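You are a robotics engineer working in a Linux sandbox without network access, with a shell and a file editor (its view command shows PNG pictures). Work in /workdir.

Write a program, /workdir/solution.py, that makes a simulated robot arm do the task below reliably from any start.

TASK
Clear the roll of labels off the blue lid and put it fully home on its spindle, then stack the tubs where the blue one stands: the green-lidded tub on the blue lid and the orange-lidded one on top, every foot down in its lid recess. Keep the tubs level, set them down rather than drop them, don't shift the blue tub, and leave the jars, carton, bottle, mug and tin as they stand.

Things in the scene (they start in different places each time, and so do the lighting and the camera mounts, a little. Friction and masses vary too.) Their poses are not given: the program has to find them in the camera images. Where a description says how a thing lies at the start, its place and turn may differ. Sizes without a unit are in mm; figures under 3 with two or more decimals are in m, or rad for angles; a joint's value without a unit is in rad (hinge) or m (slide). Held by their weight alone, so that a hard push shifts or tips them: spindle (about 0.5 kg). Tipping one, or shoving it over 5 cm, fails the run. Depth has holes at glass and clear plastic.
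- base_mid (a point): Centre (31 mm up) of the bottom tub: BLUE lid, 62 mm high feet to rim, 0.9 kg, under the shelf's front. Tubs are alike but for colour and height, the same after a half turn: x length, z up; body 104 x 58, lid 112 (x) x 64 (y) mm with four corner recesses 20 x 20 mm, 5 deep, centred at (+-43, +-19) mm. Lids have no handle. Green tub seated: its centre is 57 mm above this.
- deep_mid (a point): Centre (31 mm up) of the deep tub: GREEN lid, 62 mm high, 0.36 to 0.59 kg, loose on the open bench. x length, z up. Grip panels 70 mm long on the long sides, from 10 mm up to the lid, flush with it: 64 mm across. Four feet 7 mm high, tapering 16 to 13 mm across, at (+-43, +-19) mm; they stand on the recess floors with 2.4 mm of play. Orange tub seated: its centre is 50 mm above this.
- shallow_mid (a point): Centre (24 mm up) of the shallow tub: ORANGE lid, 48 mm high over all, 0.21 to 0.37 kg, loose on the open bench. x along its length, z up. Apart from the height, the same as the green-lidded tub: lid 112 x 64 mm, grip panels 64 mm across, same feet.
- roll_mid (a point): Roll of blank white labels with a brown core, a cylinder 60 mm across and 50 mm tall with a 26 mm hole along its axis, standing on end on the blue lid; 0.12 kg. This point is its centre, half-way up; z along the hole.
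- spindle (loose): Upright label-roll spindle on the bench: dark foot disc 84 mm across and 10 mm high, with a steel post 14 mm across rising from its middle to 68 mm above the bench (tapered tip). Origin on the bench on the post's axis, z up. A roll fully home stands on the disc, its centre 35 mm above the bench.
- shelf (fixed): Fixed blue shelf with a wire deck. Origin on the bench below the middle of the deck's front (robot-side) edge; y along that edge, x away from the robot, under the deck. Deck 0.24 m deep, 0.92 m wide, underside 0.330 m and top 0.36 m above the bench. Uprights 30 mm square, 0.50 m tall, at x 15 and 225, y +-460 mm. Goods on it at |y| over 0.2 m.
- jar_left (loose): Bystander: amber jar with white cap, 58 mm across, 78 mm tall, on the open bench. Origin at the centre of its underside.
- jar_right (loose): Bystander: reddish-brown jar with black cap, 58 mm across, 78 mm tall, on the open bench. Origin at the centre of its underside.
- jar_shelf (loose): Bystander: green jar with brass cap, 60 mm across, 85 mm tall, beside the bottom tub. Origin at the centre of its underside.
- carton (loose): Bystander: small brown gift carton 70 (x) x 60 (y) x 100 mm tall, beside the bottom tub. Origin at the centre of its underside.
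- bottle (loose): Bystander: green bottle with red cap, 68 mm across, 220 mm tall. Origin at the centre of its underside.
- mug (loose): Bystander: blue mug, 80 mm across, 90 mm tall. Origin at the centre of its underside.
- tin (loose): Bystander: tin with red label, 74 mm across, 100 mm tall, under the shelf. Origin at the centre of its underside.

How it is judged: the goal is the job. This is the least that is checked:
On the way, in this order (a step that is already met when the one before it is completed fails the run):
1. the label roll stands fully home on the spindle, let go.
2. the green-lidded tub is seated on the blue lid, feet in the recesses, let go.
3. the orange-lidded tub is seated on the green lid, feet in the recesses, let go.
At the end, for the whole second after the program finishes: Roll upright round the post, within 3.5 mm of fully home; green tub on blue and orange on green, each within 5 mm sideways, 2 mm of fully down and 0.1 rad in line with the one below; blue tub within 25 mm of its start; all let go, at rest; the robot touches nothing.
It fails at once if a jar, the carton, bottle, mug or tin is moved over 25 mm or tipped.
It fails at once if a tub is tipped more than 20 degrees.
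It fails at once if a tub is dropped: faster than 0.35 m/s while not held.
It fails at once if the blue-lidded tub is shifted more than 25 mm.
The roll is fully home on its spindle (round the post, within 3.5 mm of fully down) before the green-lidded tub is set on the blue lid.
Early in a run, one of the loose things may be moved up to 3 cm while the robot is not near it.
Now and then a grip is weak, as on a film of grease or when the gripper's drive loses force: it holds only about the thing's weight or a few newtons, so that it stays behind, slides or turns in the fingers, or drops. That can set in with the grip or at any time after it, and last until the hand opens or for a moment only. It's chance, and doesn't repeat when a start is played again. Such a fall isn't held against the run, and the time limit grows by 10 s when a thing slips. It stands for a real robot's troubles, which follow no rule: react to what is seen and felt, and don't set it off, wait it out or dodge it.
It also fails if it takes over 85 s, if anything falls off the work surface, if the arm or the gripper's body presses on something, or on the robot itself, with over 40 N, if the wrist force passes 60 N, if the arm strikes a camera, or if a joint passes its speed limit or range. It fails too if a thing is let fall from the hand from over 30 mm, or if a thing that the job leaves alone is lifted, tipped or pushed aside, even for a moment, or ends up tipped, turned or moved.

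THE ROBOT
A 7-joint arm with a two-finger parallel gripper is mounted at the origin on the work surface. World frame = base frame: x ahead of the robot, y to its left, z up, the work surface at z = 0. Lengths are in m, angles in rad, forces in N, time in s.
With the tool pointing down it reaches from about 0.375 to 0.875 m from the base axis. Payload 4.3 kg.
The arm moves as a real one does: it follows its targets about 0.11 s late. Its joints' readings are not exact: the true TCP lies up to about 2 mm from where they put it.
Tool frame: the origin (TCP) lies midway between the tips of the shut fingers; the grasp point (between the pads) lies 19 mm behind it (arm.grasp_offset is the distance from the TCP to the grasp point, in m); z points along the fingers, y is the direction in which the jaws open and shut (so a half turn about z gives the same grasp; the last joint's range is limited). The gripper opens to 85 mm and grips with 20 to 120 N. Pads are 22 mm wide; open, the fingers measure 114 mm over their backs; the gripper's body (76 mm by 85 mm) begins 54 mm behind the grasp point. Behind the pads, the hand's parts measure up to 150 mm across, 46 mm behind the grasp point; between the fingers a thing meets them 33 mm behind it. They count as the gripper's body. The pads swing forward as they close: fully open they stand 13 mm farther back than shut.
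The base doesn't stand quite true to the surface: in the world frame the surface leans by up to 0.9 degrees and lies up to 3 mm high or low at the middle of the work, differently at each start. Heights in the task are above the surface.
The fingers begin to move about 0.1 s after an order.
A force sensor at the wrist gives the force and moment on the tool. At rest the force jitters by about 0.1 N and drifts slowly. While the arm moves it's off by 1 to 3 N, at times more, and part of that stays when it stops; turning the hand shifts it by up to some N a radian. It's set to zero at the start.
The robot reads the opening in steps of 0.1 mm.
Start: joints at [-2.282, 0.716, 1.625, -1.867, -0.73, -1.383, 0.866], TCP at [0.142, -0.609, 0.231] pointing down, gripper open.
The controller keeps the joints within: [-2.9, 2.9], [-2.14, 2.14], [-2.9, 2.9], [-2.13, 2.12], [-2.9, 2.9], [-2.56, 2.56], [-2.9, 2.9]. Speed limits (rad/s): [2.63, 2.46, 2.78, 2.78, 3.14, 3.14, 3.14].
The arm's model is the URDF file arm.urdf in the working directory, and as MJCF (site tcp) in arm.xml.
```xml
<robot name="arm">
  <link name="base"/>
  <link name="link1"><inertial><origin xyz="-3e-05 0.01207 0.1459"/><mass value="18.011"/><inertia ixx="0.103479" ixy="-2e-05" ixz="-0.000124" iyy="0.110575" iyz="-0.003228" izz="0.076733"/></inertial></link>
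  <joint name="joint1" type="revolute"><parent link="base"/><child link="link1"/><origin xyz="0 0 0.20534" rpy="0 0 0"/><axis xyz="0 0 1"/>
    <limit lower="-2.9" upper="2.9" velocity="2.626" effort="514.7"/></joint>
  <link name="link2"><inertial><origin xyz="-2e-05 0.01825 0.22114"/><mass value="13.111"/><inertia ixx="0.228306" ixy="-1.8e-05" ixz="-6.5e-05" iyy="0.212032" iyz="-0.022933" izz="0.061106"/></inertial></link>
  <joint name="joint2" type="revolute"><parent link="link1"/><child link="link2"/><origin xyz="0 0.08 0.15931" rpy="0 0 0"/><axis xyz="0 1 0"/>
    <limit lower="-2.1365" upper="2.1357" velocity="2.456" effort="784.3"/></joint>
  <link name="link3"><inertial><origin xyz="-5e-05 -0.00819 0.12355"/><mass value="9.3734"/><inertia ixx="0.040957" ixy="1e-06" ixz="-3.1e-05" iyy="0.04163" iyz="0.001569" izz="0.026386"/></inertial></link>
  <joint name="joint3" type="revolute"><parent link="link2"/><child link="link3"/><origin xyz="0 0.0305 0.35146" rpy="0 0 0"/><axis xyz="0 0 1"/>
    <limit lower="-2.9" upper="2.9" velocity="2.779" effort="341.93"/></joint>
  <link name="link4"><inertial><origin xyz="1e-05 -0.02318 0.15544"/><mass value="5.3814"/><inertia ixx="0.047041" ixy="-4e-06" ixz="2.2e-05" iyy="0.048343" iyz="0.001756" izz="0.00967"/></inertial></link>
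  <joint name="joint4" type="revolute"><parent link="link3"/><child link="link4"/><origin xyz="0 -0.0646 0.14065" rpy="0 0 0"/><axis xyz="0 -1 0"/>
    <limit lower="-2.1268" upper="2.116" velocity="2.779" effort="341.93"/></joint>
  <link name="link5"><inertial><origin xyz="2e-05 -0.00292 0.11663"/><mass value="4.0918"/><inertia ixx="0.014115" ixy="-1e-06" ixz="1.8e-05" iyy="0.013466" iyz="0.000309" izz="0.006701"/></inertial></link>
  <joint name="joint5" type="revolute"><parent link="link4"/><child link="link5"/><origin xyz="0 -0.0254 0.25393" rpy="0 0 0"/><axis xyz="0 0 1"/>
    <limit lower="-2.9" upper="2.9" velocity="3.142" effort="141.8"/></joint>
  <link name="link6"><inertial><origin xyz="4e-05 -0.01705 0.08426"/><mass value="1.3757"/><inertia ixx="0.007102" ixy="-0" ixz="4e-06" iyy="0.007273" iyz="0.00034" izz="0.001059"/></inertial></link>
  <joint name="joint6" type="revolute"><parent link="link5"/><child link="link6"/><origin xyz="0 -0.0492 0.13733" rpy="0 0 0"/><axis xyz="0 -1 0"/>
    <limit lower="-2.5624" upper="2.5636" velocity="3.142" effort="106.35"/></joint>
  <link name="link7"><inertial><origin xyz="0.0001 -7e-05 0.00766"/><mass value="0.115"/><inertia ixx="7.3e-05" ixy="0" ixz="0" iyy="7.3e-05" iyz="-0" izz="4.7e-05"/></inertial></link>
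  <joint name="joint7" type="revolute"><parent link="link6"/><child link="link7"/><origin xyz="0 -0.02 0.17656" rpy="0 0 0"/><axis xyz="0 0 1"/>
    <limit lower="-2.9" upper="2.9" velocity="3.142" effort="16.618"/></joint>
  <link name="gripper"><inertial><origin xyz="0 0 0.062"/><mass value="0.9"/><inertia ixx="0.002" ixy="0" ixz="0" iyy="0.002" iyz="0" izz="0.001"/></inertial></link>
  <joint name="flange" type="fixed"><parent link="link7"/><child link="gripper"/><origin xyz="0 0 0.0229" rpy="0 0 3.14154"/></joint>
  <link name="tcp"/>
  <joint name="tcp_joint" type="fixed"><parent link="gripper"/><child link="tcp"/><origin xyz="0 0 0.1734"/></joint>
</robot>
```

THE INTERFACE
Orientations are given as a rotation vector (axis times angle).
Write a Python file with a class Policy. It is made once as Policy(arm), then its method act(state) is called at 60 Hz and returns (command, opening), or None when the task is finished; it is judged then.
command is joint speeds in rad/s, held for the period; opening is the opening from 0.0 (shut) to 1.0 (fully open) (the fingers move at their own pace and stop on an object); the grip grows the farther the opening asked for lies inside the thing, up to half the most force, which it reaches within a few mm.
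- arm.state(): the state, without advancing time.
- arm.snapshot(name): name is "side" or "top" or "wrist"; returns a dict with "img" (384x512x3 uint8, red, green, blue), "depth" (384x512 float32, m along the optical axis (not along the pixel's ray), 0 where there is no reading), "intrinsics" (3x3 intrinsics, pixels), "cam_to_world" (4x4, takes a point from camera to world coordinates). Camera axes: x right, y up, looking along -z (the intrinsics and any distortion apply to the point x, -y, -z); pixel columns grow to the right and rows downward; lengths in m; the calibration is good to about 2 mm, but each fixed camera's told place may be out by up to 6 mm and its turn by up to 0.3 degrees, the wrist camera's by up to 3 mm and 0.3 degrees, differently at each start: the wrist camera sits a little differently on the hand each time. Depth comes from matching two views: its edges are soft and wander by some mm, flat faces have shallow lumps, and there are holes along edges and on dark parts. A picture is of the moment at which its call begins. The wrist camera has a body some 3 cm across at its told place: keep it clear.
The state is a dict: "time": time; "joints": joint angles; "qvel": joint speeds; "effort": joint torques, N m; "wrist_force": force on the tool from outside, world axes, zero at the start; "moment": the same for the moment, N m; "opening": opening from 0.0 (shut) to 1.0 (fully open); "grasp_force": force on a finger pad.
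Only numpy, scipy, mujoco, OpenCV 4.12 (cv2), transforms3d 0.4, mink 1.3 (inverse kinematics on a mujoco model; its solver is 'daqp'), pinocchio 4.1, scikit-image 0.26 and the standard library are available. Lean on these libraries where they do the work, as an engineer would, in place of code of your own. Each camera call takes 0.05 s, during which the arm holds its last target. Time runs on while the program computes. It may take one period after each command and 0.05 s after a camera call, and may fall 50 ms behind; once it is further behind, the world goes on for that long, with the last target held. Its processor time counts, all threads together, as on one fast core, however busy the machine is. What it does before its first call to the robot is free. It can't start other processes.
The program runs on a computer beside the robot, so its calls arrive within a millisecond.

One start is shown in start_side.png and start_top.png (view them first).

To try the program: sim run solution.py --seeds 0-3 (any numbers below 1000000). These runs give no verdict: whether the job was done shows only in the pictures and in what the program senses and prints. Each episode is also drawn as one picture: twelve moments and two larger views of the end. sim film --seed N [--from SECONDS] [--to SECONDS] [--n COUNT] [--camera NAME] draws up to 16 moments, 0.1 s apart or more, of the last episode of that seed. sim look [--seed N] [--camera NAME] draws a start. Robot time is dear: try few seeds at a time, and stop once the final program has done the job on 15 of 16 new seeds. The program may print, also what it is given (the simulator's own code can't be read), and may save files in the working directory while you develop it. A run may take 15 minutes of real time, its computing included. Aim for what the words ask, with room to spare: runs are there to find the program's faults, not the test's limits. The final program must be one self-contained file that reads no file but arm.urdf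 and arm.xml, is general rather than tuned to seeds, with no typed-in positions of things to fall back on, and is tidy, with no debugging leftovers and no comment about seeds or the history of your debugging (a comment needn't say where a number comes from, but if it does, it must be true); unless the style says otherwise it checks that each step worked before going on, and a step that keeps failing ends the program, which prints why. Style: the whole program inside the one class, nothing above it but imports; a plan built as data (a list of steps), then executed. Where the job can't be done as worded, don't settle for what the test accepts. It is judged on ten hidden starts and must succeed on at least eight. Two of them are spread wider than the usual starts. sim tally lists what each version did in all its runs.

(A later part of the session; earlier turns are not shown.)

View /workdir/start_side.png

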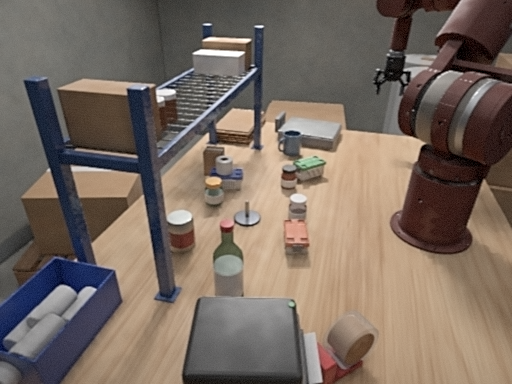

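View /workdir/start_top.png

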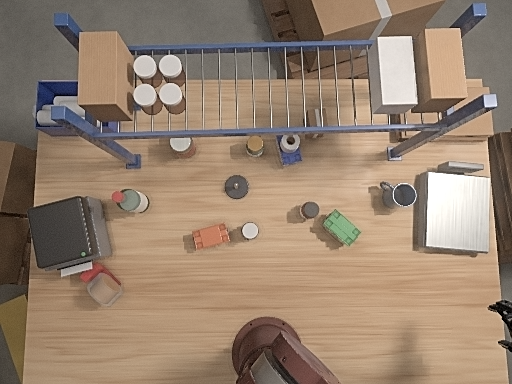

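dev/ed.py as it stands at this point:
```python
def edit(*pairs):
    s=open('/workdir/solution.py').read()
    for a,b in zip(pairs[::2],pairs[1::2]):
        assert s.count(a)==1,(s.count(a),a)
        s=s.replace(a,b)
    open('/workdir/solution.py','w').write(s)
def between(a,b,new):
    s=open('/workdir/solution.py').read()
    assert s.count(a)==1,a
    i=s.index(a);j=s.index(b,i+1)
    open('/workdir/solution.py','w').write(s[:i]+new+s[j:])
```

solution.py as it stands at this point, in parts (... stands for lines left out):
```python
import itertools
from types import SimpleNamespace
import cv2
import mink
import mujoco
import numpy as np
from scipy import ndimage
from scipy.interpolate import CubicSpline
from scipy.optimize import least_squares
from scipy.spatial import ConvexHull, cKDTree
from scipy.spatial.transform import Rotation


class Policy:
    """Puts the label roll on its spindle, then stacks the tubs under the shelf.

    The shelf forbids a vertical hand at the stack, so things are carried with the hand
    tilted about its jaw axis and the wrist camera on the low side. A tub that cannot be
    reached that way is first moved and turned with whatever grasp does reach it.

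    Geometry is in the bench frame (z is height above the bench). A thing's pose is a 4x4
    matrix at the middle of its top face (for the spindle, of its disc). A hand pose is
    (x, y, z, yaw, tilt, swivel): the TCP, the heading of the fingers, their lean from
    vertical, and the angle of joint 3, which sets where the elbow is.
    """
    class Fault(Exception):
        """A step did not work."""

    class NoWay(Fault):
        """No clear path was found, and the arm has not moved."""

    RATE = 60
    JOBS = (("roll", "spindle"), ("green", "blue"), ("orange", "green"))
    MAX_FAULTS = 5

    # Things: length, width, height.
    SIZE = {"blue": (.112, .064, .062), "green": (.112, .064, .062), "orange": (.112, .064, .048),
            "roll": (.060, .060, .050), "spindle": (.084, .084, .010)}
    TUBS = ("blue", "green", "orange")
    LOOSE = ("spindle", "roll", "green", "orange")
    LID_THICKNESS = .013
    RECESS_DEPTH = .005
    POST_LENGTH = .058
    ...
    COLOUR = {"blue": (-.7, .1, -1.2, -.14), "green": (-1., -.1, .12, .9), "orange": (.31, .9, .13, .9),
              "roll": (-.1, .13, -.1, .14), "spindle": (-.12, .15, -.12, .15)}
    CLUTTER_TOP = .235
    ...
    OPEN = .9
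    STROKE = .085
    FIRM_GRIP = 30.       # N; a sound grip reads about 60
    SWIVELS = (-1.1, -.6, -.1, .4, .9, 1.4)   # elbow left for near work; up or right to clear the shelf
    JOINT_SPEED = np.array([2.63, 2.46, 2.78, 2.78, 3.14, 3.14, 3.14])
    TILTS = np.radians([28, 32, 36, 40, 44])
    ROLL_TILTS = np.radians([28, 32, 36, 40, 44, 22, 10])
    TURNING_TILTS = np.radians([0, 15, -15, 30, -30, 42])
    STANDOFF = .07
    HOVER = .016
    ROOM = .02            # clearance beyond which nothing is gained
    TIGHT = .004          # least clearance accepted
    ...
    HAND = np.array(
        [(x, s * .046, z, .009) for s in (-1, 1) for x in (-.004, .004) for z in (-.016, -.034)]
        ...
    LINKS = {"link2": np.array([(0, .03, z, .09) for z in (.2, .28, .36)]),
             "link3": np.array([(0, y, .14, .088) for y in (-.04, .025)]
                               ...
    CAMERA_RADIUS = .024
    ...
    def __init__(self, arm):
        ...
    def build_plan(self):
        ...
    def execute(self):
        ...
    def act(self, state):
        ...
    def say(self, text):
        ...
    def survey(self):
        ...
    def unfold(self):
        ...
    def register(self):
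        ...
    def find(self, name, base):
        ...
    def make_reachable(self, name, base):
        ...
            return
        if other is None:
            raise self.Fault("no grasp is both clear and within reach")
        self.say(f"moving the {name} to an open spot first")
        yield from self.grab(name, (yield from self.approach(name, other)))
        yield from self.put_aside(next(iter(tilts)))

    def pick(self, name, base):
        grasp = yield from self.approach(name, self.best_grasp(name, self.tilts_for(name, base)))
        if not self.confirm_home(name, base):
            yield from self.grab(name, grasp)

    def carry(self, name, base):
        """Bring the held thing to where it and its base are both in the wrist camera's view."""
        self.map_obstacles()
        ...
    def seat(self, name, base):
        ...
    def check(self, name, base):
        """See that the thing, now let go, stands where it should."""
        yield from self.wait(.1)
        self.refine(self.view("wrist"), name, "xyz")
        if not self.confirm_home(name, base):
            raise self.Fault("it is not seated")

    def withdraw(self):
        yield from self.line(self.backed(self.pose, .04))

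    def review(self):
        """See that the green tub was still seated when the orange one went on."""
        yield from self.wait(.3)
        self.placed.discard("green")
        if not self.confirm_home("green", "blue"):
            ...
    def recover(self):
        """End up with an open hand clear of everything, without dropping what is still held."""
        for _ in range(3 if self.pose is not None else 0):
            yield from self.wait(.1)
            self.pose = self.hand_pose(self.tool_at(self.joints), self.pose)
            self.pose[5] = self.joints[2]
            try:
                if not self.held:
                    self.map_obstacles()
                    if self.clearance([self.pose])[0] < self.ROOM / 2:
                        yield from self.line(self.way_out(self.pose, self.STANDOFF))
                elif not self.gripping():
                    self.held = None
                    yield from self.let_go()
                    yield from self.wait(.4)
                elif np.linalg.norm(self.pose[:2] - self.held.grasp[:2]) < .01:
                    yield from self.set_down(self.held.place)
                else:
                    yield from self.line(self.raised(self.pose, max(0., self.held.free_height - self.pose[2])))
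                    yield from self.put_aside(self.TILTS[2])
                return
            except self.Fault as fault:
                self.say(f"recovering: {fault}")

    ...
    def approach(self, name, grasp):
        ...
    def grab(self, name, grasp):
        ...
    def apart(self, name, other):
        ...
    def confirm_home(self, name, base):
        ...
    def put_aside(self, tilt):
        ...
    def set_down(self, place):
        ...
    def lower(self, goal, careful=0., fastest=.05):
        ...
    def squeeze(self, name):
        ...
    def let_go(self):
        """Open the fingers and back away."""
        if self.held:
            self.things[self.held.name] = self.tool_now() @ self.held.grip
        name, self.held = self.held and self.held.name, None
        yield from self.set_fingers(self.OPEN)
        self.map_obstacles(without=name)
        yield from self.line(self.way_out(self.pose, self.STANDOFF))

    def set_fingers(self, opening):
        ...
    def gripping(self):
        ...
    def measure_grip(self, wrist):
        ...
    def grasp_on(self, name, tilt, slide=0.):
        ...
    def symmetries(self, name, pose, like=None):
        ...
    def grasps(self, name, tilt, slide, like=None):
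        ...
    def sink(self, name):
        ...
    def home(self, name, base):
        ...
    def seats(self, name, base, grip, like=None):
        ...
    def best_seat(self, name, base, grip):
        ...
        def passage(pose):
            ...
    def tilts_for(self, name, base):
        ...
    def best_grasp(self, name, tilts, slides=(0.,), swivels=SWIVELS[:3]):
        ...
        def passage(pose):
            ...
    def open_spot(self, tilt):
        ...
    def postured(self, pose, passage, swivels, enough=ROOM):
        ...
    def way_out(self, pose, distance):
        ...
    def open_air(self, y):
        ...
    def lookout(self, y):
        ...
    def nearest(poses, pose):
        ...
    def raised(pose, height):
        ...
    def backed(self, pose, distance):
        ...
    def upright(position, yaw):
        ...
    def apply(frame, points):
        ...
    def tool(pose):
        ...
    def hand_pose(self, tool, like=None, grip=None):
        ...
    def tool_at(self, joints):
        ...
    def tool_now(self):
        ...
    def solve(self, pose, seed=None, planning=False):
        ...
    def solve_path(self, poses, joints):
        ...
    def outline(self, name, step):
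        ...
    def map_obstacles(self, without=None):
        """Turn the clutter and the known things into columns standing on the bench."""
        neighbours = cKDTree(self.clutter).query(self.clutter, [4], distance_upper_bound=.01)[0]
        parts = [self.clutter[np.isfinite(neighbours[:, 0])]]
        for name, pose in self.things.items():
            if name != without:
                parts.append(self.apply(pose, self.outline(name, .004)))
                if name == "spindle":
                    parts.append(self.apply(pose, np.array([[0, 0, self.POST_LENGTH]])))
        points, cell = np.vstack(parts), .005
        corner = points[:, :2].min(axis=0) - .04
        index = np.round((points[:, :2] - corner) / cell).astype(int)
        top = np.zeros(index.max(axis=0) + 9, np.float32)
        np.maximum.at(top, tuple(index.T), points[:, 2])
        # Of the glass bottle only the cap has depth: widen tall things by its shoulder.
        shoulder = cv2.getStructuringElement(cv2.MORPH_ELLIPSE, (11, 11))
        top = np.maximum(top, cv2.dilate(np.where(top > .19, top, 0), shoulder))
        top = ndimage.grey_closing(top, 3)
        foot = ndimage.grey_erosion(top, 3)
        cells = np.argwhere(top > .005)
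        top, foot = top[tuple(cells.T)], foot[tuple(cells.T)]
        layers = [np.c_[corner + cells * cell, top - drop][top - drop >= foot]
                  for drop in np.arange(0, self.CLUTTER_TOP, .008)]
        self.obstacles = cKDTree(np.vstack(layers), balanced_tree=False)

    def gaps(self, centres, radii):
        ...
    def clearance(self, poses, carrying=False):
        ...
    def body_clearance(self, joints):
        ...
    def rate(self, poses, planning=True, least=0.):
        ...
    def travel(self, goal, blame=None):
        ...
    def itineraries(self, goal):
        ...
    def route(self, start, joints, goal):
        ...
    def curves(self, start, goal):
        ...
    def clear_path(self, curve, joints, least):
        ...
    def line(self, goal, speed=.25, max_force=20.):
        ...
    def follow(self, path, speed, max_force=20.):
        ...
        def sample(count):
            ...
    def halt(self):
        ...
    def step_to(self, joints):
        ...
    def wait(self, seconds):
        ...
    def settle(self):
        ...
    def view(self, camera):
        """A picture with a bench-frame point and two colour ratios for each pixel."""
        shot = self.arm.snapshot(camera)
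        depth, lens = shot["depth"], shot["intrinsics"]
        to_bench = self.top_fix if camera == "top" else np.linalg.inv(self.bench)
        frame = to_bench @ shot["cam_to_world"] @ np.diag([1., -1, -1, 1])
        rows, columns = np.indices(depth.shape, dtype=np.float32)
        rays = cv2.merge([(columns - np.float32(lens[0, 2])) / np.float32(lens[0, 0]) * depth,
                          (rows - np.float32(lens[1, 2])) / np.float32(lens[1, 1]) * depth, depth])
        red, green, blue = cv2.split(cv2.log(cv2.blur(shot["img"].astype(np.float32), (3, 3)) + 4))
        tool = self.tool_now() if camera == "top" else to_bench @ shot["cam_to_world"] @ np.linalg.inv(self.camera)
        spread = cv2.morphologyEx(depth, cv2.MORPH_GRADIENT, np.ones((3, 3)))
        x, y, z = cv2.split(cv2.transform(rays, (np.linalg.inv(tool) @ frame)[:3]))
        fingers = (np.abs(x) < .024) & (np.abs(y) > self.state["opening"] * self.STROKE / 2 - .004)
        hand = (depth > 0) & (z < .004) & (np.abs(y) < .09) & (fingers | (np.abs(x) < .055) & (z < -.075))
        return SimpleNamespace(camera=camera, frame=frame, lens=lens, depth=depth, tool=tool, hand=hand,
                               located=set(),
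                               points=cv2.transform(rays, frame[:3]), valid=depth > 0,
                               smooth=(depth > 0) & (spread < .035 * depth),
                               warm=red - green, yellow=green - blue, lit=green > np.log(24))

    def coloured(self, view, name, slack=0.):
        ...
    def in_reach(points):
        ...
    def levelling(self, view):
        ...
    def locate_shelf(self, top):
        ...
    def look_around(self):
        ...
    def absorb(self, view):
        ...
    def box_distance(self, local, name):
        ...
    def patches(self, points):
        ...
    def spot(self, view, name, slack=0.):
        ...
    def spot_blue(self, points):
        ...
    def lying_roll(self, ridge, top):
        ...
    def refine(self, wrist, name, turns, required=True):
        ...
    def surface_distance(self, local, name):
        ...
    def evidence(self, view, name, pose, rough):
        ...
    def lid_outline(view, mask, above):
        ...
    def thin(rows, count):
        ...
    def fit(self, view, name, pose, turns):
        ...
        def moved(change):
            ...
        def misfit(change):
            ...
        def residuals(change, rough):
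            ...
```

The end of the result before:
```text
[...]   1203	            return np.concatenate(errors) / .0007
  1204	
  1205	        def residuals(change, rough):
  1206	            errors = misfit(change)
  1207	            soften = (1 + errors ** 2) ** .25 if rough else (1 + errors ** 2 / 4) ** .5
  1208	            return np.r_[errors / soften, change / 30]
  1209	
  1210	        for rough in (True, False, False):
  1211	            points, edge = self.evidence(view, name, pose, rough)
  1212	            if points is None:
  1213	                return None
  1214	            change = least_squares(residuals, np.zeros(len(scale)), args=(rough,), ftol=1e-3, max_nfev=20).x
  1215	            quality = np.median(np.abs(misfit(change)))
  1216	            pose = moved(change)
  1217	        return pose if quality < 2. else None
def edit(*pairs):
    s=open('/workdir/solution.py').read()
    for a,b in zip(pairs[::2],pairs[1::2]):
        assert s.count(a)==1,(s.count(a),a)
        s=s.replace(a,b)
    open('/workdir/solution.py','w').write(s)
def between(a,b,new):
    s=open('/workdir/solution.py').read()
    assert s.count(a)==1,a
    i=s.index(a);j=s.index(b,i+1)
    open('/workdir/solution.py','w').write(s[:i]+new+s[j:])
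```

```bash
cd /workdir/dev && python - <<'E'
from ed import *
edit('MAX_FAULTS = 5','MAX_FAULTS = 6',
'''on the low side. A tub that cannot be
    reached that way is first moved and turned with whatever grasp does reach it.''','''on the low side. A thing that cannot be
    reached that way is first moved and turned with whatever grasp does reach it.''',
'''                        yield from self.line(self.way_out(self.pose, self.STANDOFF))
                elif not self.gripping():''','''                        yield from self.line(self.way_out(self.pose, self.STANDOFF))
                    yield from self.wait(.4)
                elif not self.gripping():''',
"# Of the glass bottle only the cap has depth: widen tall things by its shoulder.","# The bottle's glass gives no depth: widen anything that tall by the bottle's shoulder.",
'''tool=tool, hand=hand,
                               located=set(),
                               points=cv2.transform(rays, frame[:3]), valid=depth > 0,
''','''tool=tool, hand=hand,
                               points=cv2.transform(rays, frame[:3]), valid=depth > 0, located=set(),
''',
'''    def pick(self, name, base):
''','''    def pick(self, name, base):
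        """Take a thing with a grasp that also suits its base, unless it turns out to be home."""
''',
'''    def withdraw(self):
''','''    def withdraw(self):
        """Back the hand well clear of the stack."""
''')
E
cd /workdir && awk 'length>120' solution.py; python -c "import ast;ast.parse(open('solution.py').read())"; cd dev && OMP_NUM_THREADS=1 OPENBLAS_NUM_THREADS=1 timeout 900 python fake.py 0 30 | tail -3; cd .. ; sim run solution.py --seeds 100-103
```

```text
28 39s cpu 2.2 room 0.0230 ['5.5 pick roll: the grip is weak', '11.5 pick roll: the grip is weak', '17.5 pick roll: the grip is weak', '23.4 pick roll: the grip is weak'] 38.7 giving up: 'pick roll' keeps failing (the grip is weak) {'blue': ([0.677, -0.022], -3), 'roll': ([0.679, -0.026], 1), 'spindle': ([0.565, 0.308], 138), 'green': ([0.558, -0.342], 173), 'orange': ([0.524, 0.048], 35)}
29 39s cpu 3.4 room 0.0225 ['5.5 pick roll: the grip is weak', '11.5 pick roll: the grip is weak', '17.5 pick roll: the grip is weak', '23.4 pick roll: the grip is weak'] 38.7 giving up: 'pick roll' keeps failing (the grip is weak) {'blue': ([0.635, -0.022], 3), 'roll': ([0.619, -0.014], 133), 'spindle': ([0.431, 0.23], 111), 'green': ([0.559, 0.289], 114), 'orange': ([0.445, -0.005], 49)}
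done 0 of 30 turns 0 time [38.8    38.9167] cpu [2.6621 3.7409 4.1369] room [0.0225 0.0227 0.0236]
seed 100: ran (53.05 s, 1.43 s of it while the program computed)
  peaks (forces smoothed over 0.04 s; joint_speed as a share of its limit): {'wrist_N': 20.07, 'joint_speed': 0.7}
  printed:
     14.3 s  roll on spindle: 0.6 mm aside, -0.3 mm up, turned 0.000 rad, leaning 0.005 rad
     14.3 s  moving the green to an open spot first
     32.4 s  green on blue: 0.3 mm aside, -0.4 mm up, turned 0.003 rad, leaning 0.011 rad
     32.4 s  moving the orange to an open spot first
     51.0 s  orange on green: 0.4 mm aside, 0.1 mm up, turned 0.002 rad, leaning 0.007 rad
     51.8 s  green on blue: 0.3 mm aside, -0.6 mm up, turned 0.003 rad, leaning 0.011 rad
     51.8 s  done
seed 101: ran (37.21 s, 0.84 s of it while the program computed)
  peaks (forces smoothed over 0.04 s; joint_speed as a share of its limit): {'wrist_N': 9.14, 'joint_speed': 0.71}
  printed:
     14.8 s  roll on spindle: 0.8 mm aside, -0.3 mm up, turned 0.000 rad, leaning 0.008 rad
     24.6 s  green on blue: 0.1 mm aside, -0.4 mm up, turned 0.004 rad, leaning 0.011 rad
     35.2 s  orange on green: 0.1 mm aside, 0.2 mm up, turned 0.003 rad, leaning 0.008 rad
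     35.9 s  green on blue: 0.2 mm aside, -0.4 mm up, turned 0.004 rad, leaning 0.011 rad
     35.9 s  done
seed 102: ran (44.48 s, 1.13 s of it while the program computed)
  peaks (forces smoothed over 0.04 s; joint_speed as a share of its limit): {'wrist_N': 23.17, 'joint_speed': 0.71}
  printed:
     14.2 s  roll on spindle: 0.2 mm aside, 0.1 mm up, turned 0.000 rad, leaning 0.002 rad
     24.6 s  green on blue: 0.4 mm aside, -0.2 mm up, turned 0.004 rad, leaning 0.007 rad
     24.6 s  moving the orange to an open spot first
     42.5 s  orange on green: 0.1 mm aside, 0.3 mm up, turned 0.007 rad, leaning 0.003 rad
     43.2 s  green on blue: 0.7 mm aside, -0.3 mm up, turned 0.004 rad, leaning 0.007 rad
     43.2 s  done
seed 103: ran (51.79 s, 1.54 s of it while the program computed)
  peaks (forces smoothed over 0.04 s; joint_speed as a share of its limit): {'wrist_N': 17.72, 'joint_speed': 0.7}
  printed:
     13.7 s  roll on spindle: 0.1 mm aside, -0.2 mm up, turned 0.000 rad, leaning 0.002 rad
     13.7 s  moving the green to an open spot first
     32.2 s  green on blue: 0.4 mm aside, -0.4 mm up, turned 0.000 rad, leaning 0.011 rad
     32.2 s  moving the orange to an open spot first
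     49.8 s  orange on green: 0.5 mm aside, -0.0 mm up, turned 0.010 rad, leaning 0.002 rad
     50.5 s  green on blue: 0.3 mm aside, -0.3 mm up, turned 0.000 rad, leaning 0.011 rad
     50.5 s  done
seed 100 drawn, picture: /workdir/pics/film_35_100.png
seed 101 drawn, picture: /workdir/pics/film_35_101.png
seed 102 drawn, picture: /workdir/pics/film_35_102.png
seed 103 drawn, picture: /workdir/pics/film_35_103.png
4 run
```

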